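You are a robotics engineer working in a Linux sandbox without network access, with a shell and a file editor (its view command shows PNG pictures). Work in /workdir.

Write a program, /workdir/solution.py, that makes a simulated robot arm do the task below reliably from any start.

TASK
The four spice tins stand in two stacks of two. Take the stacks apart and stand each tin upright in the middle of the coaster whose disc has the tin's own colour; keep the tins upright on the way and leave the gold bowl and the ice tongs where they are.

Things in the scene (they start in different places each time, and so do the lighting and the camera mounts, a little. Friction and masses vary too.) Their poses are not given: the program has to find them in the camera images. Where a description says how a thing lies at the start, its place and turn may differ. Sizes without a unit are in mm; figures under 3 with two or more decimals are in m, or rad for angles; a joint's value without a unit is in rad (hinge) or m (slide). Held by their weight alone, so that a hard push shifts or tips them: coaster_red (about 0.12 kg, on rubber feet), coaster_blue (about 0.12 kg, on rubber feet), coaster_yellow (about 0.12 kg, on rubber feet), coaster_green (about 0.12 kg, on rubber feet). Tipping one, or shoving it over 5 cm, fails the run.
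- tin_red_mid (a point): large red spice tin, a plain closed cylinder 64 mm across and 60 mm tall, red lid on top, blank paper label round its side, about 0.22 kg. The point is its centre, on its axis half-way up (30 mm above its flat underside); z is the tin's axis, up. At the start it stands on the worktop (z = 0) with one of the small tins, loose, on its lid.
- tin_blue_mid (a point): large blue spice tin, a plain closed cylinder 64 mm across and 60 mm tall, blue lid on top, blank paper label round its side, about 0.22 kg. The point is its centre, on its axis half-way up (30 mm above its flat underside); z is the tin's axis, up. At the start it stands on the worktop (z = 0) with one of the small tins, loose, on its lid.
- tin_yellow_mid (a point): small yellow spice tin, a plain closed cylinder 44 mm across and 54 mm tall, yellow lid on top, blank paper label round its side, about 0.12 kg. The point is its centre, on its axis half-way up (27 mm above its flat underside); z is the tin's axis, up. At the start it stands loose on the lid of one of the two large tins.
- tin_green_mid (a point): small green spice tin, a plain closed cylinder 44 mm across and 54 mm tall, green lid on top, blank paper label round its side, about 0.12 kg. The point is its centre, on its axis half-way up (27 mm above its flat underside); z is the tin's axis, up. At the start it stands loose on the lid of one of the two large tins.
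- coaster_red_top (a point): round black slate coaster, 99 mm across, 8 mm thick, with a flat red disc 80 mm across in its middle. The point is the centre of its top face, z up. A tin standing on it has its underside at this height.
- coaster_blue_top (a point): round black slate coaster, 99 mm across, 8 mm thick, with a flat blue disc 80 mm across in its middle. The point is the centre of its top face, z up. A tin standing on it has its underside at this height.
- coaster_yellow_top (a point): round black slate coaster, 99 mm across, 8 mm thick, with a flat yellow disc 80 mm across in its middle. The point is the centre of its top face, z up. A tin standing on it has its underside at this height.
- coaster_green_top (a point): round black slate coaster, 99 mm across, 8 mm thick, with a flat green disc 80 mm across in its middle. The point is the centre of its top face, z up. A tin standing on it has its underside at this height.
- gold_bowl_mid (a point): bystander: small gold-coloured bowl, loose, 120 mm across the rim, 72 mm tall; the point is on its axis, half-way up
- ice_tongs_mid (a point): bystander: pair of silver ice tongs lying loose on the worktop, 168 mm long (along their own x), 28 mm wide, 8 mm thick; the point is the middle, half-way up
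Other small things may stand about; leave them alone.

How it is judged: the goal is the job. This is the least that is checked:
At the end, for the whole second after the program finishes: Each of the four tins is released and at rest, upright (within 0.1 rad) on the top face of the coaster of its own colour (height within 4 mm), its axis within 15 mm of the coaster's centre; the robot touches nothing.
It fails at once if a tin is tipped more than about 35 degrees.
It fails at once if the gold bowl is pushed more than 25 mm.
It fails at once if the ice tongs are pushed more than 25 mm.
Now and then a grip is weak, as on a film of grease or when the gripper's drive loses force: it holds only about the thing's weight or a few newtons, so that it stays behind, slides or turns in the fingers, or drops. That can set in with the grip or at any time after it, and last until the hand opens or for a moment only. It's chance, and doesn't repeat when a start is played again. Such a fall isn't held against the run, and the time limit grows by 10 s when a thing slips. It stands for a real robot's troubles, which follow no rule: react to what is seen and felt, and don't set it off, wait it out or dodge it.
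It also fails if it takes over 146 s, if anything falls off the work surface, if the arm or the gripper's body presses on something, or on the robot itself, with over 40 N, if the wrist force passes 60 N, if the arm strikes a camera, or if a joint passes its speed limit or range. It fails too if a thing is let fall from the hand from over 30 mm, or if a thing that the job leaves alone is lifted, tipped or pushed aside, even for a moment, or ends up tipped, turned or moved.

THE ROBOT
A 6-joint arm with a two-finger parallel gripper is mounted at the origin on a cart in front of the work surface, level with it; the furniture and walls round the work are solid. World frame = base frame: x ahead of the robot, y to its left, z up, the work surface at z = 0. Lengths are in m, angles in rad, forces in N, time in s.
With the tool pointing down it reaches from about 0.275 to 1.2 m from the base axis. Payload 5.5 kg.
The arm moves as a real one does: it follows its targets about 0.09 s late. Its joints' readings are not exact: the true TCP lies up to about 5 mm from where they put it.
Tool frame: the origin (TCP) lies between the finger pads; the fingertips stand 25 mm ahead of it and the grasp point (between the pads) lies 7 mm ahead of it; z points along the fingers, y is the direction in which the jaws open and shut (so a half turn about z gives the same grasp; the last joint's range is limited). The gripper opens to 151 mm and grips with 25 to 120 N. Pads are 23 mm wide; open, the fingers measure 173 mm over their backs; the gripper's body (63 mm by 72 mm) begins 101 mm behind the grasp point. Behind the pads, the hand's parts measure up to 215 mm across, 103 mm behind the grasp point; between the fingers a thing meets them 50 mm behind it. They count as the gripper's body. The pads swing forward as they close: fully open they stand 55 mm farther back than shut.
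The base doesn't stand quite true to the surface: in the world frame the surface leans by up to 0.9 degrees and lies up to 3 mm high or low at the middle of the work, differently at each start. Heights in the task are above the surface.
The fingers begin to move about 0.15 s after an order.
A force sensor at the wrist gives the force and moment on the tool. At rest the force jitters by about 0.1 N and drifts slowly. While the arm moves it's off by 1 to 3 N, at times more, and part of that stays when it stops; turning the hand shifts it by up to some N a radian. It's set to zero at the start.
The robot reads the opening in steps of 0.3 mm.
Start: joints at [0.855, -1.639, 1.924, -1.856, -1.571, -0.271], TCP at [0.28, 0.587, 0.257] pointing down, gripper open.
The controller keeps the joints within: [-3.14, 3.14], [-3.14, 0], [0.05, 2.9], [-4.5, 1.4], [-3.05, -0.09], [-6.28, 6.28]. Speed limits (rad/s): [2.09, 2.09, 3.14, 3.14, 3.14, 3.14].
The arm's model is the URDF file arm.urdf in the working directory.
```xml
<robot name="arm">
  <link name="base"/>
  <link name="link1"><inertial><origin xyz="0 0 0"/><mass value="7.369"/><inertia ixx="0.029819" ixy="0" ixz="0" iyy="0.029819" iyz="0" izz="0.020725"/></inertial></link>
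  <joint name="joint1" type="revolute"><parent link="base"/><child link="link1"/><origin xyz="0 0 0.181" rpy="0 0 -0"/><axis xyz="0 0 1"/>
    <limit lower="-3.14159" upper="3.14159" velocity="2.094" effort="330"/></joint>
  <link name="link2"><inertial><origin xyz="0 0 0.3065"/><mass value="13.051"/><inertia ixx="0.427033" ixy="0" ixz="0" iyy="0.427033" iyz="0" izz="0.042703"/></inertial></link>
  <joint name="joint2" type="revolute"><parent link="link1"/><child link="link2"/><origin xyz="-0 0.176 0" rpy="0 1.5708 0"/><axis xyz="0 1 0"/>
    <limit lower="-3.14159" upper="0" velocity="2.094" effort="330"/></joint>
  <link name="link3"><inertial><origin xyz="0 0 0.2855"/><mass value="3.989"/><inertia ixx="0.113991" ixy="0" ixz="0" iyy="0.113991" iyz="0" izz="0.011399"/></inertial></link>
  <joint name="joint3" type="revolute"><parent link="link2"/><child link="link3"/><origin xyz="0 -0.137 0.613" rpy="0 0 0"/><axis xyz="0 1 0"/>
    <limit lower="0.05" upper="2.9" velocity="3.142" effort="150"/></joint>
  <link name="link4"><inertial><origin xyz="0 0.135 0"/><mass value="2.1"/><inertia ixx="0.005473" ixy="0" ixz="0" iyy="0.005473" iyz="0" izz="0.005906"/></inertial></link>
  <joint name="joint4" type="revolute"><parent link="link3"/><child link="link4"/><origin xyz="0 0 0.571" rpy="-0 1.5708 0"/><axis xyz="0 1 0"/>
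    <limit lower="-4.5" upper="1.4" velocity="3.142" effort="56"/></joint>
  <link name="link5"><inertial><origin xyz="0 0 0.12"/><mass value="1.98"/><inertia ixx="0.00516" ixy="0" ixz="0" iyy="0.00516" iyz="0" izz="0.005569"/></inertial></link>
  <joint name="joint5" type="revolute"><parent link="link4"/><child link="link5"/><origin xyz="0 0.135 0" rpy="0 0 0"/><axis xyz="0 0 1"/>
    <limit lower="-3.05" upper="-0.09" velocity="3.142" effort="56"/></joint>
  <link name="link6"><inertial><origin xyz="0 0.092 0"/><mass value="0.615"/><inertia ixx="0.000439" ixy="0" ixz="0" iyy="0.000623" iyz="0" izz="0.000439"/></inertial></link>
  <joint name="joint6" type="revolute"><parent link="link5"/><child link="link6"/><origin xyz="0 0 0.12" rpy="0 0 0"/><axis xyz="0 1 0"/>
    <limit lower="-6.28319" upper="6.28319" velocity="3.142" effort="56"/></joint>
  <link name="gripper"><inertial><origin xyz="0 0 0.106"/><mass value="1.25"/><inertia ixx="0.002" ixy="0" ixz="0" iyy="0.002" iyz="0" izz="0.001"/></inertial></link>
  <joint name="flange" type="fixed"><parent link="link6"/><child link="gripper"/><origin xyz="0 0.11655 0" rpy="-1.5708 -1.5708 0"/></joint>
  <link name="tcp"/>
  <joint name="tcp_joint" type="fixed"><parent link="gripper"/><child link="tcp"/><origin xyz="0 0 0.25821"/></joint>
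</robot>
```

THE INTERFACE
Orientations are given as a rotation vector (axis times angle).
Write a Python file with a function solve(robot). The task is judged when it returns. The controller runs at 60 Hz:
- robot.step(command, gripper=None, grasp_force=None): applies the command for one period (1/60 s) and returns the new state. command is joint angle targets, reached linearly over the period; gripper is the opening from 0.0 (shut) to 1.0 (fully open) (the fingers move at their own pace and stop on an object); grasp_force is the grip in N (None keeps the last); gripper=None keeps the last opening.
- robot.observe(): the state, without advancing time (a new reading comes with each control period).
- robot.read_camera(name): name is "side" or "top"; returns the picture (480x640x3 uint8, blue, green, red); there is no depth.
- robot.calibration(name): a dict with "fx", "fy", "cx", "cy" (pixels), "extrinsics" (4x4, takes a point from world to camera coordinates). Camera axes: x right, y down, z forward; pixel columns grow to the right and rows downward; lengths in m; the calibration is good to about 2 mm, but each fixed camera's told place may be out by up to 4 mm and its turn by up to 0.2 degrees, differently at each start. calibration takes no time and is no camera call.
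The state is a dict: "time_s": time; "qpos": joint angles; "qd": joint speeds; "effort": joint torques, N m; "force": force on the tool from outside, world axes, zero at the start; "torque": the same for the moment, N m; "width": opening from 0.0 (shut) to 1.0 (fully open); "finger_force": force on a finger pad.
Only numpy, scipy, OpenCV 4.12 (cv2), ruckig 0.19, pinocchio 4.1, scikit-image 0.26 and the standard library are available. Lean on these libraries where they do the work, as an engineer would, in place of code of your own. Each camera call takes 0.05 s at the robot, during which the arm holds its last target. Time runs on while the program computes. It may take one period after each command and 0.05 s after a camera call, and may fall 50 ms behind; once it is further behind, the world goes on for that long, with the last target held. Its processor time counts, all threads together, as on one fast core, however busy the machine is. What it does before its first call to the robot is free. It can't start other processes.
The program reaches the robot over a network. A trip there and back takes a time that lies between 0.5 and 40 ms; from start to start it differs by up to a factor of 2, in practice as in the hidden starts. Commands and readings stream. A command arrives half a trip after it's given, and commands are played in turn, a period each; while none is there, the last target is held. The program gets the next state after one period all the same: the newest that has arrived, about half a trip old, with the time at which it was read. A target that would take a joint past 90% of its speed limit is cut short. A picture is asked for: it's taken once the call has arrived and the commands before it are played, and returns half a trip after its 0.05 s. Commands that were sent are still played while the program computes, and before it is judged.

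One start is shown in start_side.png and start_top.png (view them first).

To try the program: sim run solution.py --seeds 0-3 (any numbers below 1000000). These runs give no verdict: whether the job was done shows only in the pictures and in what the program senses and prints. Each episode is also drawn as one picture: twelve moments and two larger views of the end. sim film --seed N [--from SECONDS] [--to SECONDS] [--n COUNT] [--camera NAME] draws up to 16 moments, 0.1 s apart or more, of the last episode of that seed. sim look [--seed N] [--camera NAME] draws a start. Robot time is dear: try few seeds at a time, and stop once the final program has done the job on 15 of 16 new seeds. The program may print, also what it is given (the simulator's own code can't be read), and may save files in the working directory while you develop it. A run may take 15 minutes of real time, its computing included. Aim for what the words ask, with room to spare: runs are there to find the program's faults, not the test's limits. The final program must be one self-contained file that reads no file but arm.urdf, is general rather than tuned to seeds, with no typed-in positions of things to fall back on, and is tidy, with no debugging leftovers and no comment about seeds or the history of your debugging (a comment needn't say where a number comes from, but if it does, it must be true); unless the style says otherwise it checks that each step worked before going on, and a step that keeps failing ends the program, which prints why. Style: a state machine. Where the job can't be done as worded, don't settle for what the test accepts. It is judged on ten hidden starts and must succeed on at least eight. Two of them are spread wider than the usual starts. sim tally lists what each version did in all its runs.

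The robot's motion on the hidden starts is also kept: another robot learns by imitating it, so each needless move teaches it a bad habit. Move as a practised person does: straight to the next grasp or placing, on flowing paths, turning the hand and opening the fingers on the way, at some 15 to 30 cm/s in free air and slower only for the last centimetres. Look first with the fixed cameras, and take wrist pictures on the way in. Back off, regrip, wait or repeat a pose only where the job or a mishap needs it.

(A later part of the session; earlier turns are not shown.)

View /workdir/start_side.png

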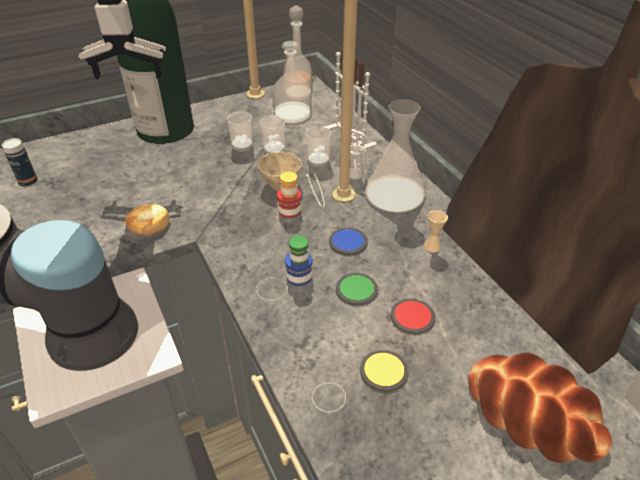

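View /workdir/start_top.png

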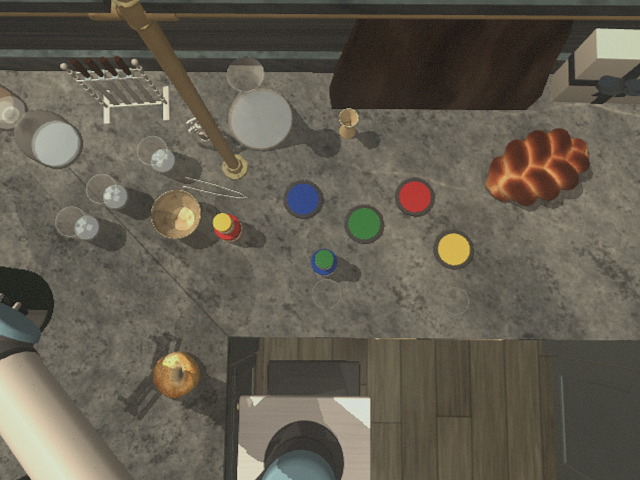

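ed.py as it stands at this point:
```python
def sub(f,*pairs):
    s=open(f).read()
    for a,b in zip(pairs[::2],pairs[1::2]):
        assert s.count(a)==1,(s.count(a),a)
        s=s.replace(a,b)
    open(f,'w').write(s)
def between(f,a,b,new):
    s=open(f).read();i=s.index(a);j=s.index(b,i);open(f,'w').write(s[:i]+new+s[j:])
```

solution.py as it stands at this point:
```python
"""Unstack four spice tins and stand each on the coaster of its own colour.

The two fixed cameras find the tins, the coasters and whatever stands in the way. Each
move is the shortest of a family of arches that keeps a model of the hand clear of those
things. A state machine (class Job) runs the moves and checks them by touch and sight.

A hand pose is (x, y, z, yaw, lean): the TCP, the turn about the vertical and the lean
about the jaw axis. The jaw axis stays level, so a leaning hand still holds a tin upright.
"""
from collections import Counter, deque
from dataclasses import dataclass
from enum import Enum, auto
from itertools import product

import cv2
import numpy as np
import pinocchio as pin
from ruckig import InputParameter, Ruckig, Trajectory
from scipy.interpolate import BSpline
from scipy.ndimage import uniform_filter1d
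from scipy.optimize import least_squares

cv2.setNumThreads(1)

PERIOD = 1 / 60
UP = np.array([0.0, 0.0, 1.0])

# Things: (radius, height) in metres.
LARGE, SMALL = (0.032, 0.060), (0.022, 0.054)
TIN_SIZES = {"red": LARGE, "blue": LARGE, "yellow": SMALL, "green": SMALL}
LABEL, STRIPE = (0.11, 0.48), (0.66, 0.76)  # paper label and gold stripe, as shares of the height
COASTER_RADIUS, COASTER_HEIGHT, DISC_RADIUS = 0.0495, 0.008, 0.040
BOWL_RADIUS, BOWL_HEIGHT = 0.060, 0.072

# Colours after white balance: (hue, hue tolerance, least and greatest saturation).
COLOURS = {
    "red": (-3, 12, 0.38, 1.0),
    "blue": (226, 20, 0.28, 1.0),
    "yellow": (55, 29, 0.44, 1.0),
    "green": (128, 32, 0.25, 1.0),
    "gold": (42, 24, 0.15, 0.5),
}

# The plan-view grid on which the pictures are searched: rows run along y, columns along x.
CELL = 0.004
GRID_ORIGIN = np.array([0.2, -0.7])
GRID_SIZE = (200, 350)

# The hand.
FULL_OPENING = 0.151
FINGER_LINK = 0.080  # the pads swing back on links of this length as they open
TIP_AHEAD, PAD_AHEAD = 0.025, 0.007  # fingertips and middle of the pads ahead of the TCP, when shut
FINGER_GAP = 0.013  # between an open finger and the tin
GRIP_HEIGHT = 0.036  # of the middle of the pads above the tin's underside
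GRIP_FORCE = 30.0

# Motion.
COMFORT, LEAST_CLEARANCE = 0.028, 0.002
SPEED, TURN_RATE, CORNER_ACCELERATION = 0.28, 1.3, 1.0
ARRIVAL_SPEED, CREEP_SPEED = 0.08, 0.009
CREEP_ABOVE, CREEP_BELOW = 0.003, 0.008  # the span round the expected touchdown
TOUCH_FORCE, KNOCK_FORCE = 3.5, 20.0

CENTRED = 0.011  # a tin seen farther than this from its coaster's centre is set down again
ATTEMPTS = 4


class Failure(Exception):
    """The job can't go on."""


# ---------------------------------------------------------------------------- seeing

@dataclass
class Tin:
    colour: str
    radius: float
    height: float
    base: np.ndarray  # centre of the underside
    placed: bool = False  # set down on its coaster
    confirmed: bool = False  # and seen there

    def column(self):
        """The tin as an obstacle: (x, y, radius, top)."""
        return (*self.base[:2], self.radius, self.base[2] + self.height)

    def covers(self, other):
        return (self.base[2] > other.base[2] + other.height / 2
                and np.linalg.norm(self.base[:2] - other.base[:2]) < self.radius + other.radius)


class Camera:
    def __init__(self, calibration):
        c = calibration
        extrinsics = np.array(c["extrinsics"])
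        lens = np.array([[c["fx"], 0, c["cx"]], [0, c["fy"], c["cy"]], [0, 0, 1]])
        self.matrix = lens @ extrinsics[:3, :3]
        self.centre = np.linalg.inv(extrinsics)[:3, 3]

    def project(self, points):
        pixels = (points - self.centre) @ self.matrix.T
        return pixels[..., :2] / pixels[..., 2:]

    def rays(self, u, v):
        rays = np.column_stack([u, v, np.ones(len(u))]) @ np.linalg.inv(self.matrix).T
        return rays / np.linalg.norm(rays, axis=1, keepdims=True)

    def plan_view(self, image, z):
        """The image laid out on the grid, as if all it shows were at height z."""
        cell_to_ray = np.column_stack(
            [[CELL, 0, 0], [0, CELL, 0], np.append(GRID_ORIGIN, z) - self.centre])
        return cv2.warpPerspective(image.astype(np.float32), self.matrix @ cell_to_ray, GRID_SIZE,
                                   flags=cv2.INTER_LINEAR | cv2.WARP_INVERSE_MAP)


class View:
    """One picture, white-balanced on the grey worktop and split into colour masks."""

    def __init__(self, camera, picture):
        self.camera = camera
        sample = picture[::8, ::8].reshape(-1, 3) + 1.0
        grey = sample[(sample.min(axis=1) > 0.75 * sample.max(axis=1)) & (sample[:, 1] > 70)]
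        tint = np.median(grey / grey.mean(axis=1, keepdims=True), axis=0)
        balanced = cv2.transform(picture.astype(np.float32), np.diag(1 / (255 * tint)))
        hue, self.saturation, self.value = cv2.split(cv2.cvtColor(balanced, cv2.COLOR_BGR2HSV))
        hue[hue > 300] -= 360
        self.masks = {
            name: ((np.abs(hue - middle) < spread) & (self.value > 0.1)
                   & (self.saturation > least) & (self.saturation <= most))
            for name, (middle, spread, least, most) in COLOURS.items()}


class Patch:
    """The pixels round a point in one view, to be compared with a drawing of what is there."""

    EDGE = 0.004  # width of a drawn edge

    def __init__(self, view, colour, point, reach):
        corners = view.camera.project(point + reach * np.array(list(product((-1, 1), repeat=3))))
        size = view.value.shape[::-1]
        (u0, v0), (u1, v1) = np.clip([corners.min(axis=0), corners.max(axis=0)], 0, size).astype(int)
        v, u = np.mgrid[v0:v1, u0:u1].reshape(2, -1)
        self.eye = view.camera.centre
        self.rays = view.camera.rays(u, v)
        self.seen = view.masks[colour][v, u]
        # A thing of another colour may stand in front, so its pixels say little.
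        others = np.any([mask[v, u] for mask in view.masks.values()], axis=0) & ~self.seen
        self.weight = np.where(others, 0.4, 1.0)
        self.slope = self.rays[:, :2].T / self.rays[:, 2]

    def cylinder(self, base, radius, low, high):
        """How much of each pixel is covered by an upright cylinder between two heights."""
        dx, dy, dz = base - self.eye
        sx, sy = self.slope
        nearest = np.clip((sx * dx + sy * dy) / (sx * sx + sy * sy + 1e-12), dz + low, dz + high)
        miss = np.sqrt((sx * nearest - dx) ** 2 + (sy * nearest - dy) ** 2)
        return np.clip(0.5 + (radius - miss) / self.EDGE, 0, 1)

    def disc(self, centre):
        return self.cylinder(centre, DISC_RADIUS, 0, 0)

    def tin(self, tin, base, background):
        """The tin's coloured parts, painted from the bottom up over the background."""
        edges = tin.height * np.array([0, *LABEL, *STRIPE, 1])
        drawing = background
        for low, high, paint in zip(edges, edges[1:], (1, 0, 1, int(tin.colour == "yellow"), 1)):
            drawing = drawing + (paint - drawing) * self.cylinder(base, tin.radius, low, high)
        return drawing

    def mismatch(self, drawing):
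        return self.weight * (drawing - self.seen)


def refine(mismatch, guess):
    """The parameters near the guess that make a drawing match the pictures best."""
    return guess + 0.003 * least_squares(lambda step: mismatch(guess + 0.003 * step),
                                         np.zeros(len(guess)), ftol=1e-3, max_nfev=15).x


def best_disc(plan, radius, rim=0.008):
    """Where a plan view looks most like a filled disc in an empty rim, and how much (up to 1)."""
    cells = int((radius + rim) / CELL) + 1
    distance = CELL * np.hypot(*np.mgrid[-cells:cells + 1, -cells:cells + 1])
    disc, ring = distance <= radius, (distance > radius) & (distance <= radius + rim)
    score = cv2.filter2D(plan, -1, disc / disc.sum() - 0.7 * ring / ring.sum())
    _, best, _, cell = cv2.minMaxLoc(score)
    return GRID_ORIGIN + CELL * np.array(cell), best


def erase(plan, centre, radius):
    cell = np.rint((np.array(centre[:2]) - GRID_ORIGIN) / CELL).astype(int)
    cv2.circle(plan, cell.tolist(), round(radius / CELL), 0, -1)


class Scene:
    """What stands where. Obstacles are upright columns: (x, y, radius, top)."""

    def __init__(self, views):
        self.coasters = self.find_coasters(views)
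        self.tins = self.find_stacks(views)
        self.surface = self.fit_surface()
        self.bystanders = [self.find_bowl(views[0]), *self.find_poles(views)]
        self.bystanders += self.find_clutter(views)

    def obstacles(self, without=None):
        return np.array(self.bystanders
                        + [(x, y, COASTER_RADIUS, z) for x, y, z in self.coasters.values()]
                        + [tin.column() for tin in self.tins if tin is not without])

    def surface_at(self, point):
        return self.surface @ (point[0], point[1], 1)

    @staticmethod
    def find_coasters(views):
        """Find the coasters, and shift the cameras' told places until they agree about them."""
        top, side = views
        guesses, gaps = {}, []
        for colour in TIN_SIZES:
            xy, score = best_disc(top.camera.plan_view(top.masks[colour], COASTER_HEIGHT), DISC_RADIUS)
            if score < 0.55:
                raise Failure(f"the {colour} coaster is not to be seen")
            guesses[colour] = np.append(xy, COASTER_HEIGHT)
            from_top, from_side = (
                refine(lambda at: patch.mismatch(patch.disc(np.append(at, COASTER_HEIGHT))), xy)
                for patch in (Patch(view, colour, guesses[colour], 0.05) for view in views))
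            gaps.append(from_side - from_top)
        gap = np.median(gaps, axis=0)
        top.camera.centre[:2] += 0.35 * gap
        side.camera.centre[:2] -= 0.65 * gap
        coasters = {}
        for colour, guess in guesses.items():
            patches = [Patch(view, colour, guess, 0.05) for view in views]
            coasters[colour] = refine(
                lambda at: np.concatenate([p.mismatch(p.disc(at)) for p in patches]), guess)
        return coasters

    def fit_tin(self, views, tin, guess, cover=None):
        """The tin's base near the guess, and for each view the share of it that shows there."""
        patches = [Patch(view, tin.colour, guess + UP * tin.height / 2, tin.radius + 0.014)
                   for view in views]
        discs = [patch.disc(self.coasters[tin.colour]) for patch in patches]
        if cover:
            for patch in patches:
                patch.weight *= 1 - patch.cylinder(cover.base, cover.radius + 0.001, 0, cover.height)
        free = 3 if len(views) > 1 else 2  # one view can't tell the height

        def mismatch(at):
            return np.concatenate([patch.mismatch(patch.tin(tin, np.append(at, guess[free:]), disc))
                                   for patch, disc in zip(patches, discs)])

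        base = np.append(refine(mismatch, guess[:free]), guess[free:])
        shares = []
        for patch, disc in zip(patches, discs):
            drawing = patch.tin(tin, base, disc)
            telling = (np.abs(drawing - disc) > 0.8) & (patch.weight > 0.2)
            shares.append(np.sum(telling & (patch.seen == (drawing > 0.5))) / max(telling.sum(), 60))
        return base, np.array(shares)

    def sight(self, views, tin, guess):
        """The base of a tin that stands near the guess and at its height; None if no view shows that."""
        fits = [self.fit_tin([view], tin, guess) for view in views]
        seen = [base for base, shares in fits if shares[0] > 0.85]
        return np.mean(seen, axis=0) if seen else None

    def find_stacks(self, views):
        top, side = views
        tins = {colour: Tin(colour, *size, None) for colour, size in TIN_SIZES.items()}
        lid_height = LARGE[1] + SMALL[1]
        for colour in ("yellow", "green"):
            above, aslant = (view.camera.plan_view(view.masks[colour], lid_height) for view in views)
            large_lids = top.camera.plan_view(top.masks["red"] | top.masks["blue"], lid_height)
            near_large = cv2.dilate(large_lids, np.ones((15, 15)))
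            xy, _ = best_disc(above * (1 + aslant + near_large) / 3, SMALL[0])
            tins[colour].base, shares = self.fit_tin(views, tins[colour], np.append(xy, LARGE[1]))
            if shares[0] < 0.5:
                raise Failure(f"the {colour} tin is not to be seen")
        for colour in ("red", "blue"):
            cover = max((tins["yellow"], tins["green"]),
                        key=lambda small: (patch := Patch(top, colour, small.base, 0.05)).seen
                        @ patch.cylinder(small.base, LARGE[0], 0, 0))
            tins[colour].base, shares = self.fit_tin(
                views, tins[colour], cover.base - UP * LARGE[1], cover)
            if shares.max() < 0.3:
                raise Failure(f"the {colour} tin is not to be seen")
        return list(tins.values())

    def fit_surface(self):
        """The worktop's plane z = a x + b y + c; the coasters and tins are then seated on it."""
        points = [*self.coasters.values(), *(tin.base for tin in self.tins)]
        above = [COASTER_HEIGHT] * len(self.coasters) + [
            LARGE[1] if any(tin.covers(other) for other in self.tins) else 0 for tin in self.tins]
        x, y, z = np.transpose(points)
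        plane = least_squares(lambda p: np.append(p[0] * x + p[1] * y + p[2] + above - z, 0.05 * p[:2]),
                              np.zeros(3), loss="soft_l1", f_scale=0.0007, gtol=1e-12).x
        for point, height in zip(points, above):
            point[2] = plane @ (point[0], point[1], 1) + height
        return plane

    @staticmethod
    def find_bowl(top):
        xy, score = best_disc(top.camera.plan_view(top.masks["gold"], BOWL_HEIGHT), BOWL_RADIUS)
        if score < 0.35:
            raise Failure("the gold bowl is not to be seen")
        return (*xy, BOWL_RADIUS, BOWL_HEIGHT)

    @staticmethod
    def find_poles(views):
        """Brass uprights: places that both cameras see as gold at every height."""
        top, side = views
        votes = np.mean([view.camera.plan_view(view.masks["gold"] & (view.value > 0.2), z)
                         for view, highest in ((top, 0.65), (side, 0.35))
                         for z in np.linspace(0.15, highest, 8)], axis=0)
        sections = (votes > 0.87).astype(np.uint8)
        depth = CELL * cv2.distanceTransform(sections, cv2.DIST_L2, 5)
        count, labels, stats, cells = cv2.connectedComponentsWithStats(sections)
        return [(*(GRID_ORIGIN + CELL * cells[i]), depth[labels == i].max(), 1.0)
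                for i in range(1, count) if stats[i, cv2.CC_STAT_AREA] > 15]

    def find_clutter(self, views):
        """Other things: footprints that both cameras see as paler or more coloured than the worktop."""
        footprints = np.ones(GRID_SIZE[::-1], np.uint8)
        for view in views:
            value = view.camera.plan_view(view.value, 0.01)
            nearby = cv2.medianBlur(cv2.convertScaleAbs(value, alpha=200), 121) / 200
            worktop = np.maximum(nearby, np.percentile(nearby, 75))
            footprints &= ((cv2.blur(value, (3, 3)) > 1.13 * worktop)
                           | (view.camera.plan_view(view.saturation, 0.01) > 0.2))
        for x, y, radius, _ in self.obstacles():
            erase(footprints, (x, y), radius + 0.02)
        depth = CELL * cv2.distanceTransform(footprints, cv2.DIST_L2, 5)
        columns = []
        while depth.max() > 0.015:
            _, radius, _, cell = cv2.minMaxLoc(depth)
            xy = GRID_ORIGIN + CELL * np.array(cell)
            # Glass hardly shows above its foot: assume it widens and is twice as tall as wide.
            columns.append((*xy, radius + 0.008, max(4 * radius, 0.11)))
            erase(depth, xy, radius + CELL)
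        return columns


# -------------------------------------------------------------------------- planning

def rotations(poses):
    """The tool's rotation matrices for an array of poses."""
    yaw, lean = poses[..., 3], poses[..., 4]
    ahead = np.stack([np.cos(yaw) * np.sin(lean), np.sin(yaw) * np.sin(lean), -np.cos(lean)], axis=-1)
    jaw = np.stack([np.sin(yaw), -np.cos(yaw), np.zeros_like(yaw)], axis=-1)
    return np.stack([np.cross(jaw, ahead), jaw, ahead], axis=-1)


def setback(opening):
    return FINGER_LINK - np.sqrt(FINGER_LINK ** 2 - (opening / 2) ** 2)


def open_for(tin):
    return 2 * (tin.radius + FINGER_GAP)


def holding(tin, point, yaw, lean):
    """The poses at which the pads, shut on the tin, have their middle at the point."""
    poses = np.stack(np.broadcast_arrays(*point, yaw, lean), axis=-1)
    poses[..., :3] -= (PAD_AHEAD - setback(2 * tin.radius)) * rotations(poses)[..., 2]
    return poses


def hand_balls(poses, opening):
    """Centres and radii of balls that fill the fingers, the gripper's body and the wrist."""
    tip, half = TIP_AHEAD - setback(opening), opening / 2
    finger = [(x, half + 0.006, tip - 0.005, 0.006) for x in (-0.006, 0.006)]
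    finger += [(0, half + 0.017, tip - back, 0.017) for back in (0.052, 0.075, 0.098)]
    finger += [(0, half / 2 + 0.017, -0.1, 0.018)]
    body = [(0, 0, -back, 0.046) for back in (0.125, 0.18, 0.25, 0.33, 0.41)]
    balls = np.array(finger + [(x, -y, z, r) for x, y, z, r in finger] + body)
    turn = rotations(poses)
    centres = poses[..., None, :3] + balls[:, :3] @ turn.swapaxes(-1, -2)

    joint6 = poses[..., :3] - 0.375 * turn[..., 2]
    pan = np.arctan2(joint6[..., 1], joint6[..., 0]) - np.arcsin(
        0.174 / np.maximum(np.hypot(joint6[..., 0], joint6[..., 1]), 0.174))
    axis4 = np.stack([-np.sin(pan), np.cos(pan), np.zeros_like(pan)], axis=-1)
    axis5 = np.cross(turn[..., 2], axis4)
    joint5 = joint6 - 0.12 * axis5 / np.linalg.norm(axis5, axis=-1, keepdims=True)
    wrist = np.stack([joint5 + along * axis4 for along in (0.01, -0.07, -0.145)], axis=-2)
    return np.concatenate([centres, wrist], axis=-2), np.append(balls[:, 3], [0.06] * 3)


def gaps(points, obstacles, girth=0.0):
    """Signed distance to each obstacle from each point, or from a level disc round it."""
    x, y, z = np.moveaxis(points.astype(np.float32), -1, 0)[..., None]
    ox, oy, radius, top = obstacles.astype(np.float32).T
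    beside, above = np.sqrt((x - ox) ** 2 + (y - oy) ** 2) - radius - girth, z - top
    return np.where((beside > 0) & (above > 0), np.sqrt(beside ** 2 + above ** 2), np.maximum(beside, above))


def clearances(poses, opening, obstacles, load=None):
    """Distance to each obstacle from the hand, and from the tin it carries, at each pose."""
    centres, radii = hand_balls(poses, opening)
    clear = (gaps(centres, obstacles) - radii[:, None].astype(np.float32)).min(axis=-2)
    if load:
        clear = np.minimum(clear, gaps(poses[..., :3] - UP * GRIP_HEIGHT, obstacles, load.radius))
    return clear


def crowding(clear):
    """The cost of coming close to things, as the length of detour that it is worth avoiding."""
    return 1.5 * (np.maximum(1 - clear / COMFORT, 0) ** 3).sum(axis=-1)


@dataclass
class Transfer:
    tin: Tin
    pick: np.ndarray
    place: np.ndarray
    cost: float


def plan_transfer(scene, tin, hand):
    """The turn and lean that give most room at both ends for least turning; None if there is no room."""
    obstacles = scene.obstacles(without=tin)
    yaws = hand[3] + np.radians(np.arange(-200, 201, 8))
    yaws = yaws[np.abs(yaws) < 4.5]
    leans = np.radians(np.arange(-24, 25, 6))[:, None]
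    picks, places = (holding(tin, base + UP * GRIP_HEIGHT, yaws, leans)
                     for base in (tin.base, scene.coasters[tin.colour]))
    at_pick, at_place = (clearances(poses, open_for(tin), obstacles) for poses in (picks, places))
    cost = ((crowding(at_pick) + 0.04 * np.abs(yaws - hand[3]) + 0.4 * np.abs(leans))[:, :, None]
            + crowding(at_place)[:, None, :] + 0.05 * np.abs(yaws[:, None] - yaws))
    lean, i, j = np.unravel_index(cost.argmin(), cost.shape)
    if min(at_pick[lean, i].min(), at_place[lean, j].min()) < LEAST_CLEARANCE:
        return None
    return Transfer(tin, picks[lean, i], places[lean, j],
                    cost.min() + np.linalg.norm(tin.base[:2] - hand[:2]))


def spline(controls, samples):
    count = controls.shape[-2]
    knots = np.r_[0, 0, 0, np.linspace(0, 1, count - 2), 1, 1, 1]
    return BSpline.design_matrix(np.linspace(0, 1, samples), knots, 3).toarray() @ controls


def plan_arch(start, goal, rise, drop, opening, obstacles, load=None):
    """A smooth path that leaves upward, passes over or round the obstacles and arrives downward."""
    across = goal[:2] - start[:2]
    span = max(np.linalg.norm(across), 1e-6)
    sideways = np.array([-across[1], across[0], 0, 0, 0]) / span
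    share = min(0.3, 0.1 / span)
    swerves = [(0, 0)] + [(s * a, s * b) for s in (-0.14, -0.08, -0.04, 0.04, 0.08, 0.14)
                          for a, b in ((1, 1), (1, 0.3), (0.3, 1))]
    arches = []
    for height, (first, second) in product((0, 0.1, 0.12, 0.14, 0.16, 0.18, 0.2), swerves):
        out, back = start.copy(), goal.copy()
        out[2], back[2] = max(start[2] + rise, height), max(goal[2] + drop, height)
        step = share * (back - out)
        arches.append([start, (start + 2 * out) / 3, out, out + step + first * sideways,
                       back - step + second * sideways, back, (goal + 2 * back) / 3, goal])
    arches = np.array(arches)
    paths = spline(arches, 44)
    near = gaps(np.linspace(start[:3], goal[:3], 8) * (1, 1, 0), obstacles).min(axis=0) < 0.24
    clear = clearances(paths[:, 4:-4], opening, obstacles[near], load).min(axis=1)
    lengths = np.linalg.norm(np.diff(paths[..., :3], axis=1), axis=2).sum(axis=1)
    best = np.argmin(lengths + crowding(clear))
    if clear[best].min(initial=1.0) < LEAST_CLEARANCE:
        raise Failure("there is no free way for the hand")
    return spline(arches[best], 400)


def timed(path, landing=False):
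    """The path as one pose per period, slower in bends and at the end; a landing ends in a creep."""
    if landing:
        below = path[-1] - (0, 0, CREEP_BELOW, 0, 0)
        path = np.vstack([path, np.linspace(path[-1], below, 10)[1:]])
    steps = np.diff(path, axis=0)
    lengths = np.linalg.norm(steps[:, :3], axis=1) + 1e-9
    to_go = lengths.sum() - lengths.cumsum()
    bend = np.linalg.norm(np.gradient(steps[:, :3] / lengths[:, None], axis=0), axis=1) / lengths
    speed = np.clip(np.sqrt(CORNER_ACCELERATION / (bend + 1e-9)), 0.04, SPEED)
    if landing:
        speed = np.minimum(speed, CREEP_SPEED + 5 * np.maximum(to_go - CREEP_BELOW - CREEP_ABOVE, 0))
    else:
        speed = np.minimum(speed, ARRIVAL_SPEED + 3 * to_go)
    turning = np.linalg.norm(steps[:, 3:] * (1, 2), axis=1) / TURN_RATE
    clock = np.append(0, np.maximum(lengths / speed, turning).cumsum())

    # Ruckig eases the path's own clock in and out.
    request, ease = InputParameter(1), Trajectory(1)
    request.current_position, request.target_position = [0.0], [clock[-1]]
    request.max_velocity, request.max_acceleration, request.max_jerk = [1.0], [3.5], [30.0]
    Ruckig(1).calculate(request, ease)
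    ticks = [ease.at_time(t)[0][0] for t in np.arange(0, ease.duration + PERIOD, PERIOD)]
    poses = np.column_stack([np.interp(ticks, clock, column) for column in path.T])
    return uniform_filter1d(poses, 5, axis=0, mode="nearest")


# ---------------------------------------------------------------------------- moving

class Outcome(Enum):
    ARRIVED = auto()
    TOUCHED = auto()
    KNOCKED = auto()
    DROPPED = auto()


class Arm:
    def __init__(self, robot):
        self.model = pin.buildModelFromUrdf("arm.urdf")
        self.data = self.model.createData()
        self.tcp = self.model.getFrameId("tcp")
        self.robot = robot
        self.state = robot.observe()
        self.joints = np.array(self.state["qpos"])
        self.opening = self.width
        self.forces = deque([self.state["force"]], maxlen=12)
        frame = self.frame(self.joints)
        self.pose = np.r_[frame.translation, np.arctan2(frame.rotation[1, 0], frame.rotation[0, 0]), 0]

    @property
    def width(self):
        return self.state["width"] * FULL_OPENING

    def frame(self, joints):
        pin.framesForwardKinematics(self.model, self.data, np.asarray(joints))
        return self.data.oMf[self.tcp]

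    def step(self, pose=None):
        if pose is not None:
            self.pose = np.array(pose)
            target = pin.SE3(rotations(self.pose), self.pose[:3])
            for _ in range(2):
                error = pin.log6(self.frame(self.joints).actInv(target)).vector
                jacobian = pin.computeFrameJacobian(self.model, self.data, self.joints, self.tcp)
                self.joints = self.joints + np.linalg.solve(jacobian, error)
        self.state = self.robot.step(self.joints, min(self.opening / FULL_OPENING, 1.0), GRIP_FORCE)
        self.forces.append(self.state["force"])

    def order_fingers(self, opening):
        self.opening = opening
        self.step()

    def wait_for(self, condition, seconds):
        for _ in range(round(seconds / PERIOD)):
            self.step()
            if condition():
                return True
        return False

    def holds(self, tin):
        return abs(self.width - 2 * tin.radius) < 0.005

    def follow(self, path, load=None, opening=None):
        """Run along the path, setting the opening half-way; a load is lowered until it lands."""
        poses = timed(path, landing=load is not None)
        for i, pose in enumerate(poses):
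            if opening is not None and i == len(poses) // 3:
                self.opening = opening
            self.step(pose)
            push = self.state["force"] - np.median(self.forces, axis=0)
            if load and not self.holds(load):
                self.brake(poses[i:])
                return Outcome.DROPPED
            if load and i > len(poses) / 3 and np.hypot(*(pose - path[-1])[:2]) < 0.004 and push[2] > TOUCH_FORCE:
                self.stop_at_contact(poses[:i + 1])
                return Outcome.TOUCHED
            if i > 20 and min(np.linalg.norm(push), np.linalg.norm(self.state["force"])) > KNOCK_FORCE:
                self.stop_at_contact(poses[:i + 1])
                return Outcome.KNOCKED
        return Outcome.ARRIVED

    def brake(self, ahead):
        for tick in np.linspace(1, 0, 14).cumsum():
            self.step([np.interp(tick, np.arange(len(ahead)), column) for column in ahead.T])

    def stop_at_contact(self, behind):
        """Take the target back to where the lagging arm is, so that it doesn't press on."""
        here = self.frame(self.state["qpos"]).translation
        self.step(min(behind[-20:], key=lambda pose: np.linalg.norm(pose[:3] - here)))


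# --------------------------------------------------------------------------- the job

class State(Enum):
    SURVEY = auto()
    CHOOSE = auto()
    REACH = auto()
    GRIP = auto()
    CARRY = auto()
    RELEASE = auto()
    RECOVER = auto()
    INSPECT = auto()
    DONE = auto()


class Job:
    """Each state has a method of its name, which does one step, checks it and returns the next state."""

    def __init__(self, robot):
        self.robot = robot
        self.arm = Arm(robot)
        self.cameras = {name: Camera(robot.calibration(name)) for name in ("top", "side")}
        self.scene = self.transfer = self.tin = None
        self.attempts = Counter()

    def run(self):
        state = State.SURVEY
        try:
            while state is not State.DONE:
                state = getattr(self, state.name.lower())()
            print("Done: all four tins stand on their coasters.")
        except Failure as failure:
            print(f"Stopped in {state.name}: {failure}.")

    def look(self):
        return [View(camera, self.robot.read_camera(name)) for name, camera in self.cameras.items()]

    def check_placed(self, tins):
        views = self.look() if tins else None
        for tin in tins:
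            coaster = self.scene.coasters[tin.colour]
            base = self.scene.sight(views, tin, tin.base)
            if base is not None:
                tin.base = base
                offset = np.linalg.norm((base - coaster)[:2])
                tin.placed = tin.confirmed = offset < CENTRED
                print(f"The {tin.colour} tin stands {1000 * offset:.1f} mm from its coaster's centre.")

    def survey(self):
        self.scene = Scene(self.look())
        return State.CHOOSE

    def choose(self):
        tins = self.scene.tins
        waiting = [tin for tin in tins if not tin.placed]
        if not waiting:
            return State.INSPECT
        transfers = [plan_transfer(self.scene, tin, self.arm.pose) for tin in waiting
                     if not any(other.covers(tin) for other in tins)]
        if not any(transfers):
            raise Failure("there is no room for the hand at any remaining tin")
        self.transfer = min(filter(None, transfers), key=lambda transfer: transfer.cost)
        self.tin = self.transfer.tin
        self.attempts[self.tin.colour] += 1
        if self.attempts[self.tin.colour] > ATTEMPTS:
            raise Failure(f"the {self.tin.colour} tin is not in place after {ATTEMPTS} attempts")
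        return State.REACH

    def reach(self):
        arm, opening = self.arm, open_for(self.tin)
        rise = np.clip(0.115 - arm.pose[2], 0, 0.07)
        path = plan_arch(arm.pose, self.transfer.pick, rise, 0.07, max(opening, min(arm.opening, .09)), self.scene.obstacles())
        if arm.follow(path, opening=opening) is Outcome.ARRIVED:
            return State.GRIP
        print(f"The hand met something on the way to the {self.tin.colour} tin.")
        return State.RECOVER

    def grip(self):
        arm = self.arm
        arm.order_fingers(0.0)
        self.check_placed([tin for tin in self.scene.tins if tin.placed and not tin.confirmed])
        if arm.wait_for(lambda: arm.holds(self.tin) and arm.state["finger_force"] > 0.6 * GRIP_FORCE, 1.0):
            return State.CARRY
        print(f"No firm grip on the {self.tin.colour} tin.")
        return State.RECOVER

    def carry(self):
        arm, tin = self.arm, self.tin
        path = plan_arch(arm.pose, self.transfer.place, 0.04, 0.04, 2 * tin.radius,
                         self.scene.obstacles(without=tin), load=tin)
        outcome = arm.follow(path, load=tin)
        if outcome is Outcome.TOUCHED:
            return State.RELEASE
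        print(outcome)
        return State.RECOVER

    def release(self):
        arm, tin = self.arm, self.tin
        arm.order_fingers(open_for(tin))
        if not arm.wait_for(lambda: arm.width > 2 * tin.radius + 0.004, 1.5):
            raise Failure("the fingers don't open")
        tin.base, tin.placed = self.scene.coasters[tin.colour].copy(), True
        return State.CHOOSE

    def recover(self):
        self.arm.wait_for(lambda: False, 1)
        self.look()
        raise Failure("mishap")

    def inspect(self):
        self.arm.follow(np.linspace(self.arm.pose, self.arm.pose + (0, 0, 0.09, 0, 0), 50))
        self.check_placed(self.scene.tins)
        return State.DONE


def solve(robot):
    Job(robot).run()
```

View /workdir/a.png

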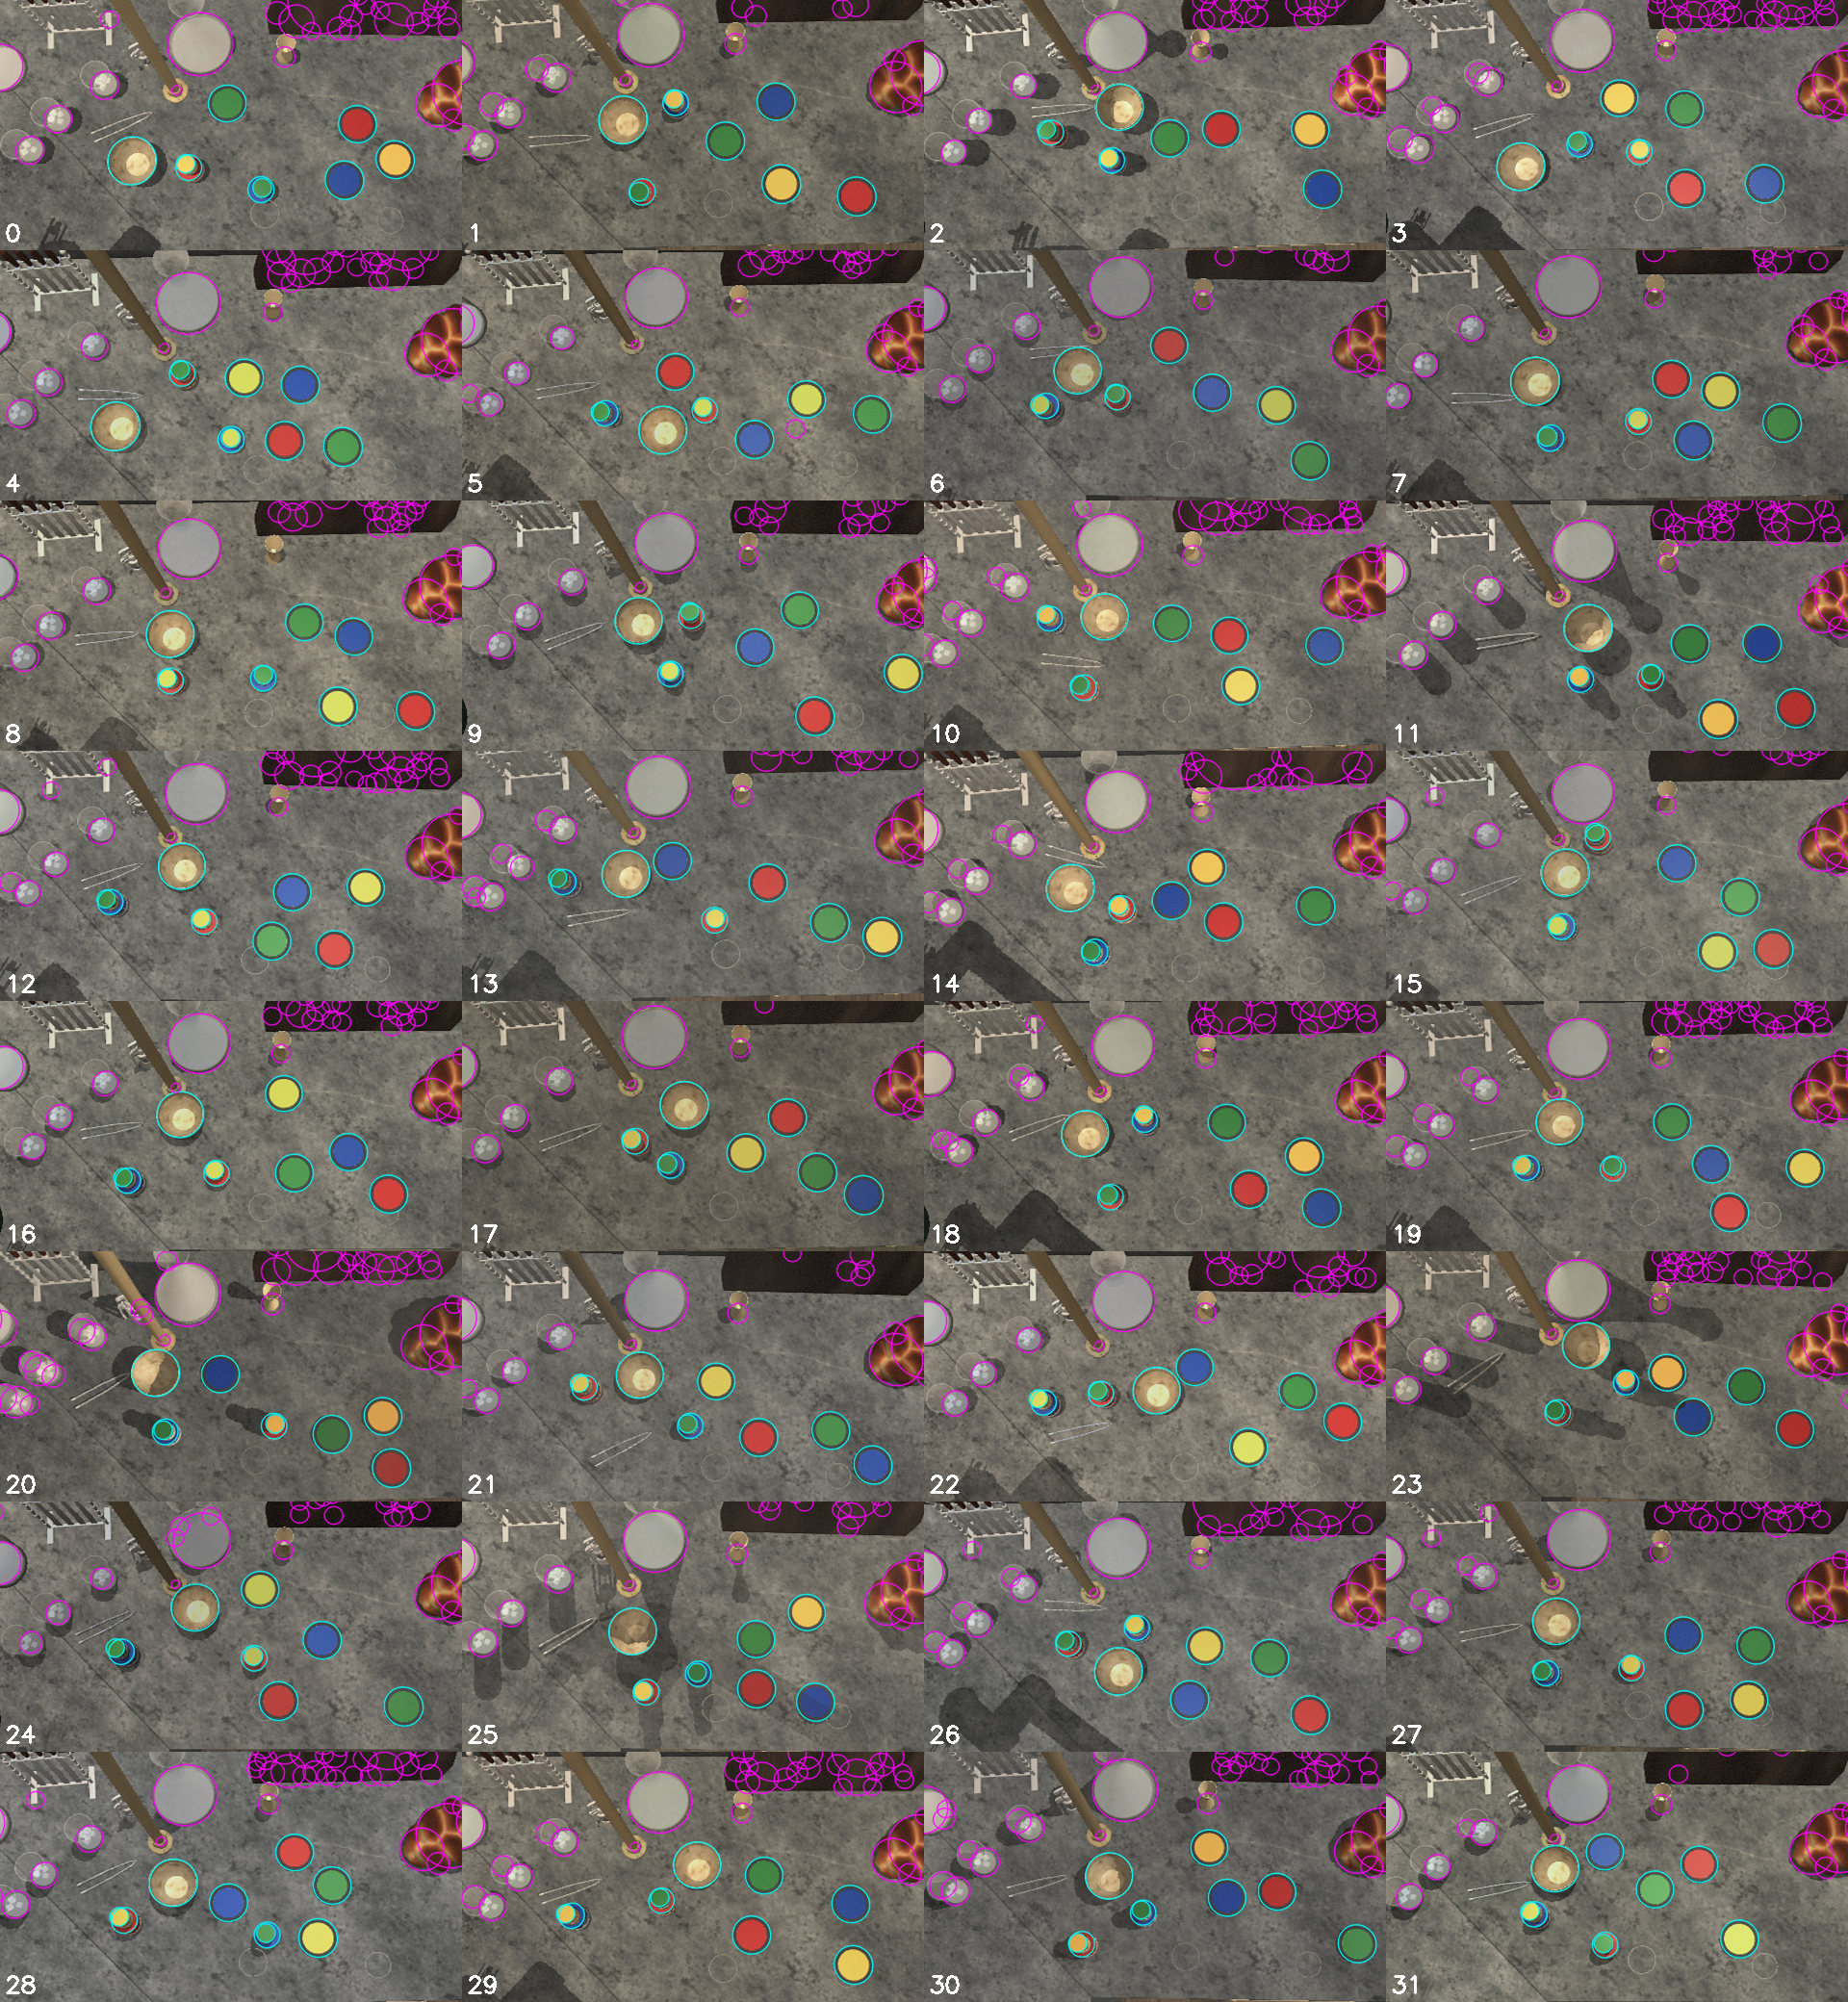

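```bash
cd /workdir; python3 - <<'E'
from ed import *
f='solution.py'
sub(f,"1.13 * worktop","1.15 * worktop","depth[labels == i].max(), 1.0","depth[labels == i].max() + CELL, 1.0",
"rise, drop, opening, obstacles","rise, drop, openings, obstacles",
"    clear = clearances(paths[:, 4:-4], opening, obstacles[near], load).min(axis=1)\n",
"""    clear = np.minimum(*(clearances(half, opening, obstacles[near], load).min(axis=1)
                         for half, opening in zip(np.split(paths[:, 4:-4], 2, axis=1), openings)))
""","max(opening, min(arm.opening, .09))","(arm.opening, opening)","0.04, 0.04, 2 * tin.radius,","0.04, 0.04, [2 * tin.radius] * 2,")
E
cat solution.py devtail.py > dev.py; time sim run dev.py --seeds 0;sim run dev.py --seeds 53
```

```text
seed 0: stopped at 16.60 s: the force at the wrist passed 60 N (16.6 s, 0.14 s of it while the program computed)
  peaks (forces smoothed over 0.04 s; joint_speed as a share of its limit): {'wrist_N': 65.99, 'joint_speed': 0.27}
  printed:
     grip 3.3 yellow [0.515 0.14  0.104 1.126 0.   ] w 42.6 ff 28 F 6
     carry 6.7 RELEASE [ 0.541 -0.385  0.048  1.126  0.   ] dz 0.4 F 5 minff 30
    The yellow tin stands 2.0 mm from its coaster's centre.
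     grip 9.7 green [ 0.458 -0.043  0.103  1.126  0.   ] w 42.9 ff 29 F 7
     carry 11.9 RELEASE [0.689 0.052 0.052 1.126 0.   ] dz 2.6 F 7 minff 30
    The green tin stands 1.6 mm from its coaster's centre.
     grip 14.4 red [0.512 0.14  0.04  1.126 0.   ] w 62.9 ff 27 F 21
     carry 16.6 RELEASE [ 0.635 -0.288  0.069  1.126  0.   ] dz 25.1 F 93 minff 12
     log 84736b
seed 0 drawn, picture: /workdir/pics/film_12_0.png
1 run
seed 53: ran (24.98 s, 0.12 s of it while the program computed)
  peaks (forces smoothed over 0.04 s; joint_speed as a share of its limit): {'wrist_N': 45.6, 'joint_speed': 0.32}
  printed:
     grip 3.2 yellow [0.455 0.149 0.104 1.126 0.   ] w 42.6 ff 27 F 7
     carry 5.2 RELEASE [ 0.547 -0.061  0.052  1.126  0.   ] dz 2.9 F 8 minff 30
    The yellow tin stands 3.3 mm from its coaster's centre.
     grip 7.8 blue [0.454 0.148 0.04  1.126 0.   ] w 62.6 ff 29 F 18
     carry 10.4 RELEASE [ 0.501 -0.28   0.05   1.126  0.   ] dz 5.3 F 23 minff 29
    The blue tin stands 3.4 mm from its coaster's centre.
     grip 13.7 green [0.658 0.14  0.101 1.126 0.   ] w 42.6 ff 29 F 7
     carry 16.0 RELEASE [ 0.625 -0.197  0.051  1.126  0.   ] dz 3.7 F 8 minff 30
    The green tin stands 2.9 mm from its coaster's centre.
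     grip 19.0 red [0.66  0.141 0.037 1.545 0.   ] w 62.6 ff 22 F 20
     carry 22.4 RELEASE [ 0.509 -0.496  0.055  1.545  0.   ] dz 11.6 F 46 minff 12
    The red tin stands 4.3 mm from its coaster's centre.
    The blue tin stands 3.4 mm from its coaster's centre.
    The green tin stands 2.8 mm from its coaster's centre.
    Done: all four tins stand on their coasters.
     log 32932d
seed 53 drawn, picture: /workdir/pics/film_13_53.png
1 run

real	1m13.950s
user	0m0.025s
sys	0m0.005s
```

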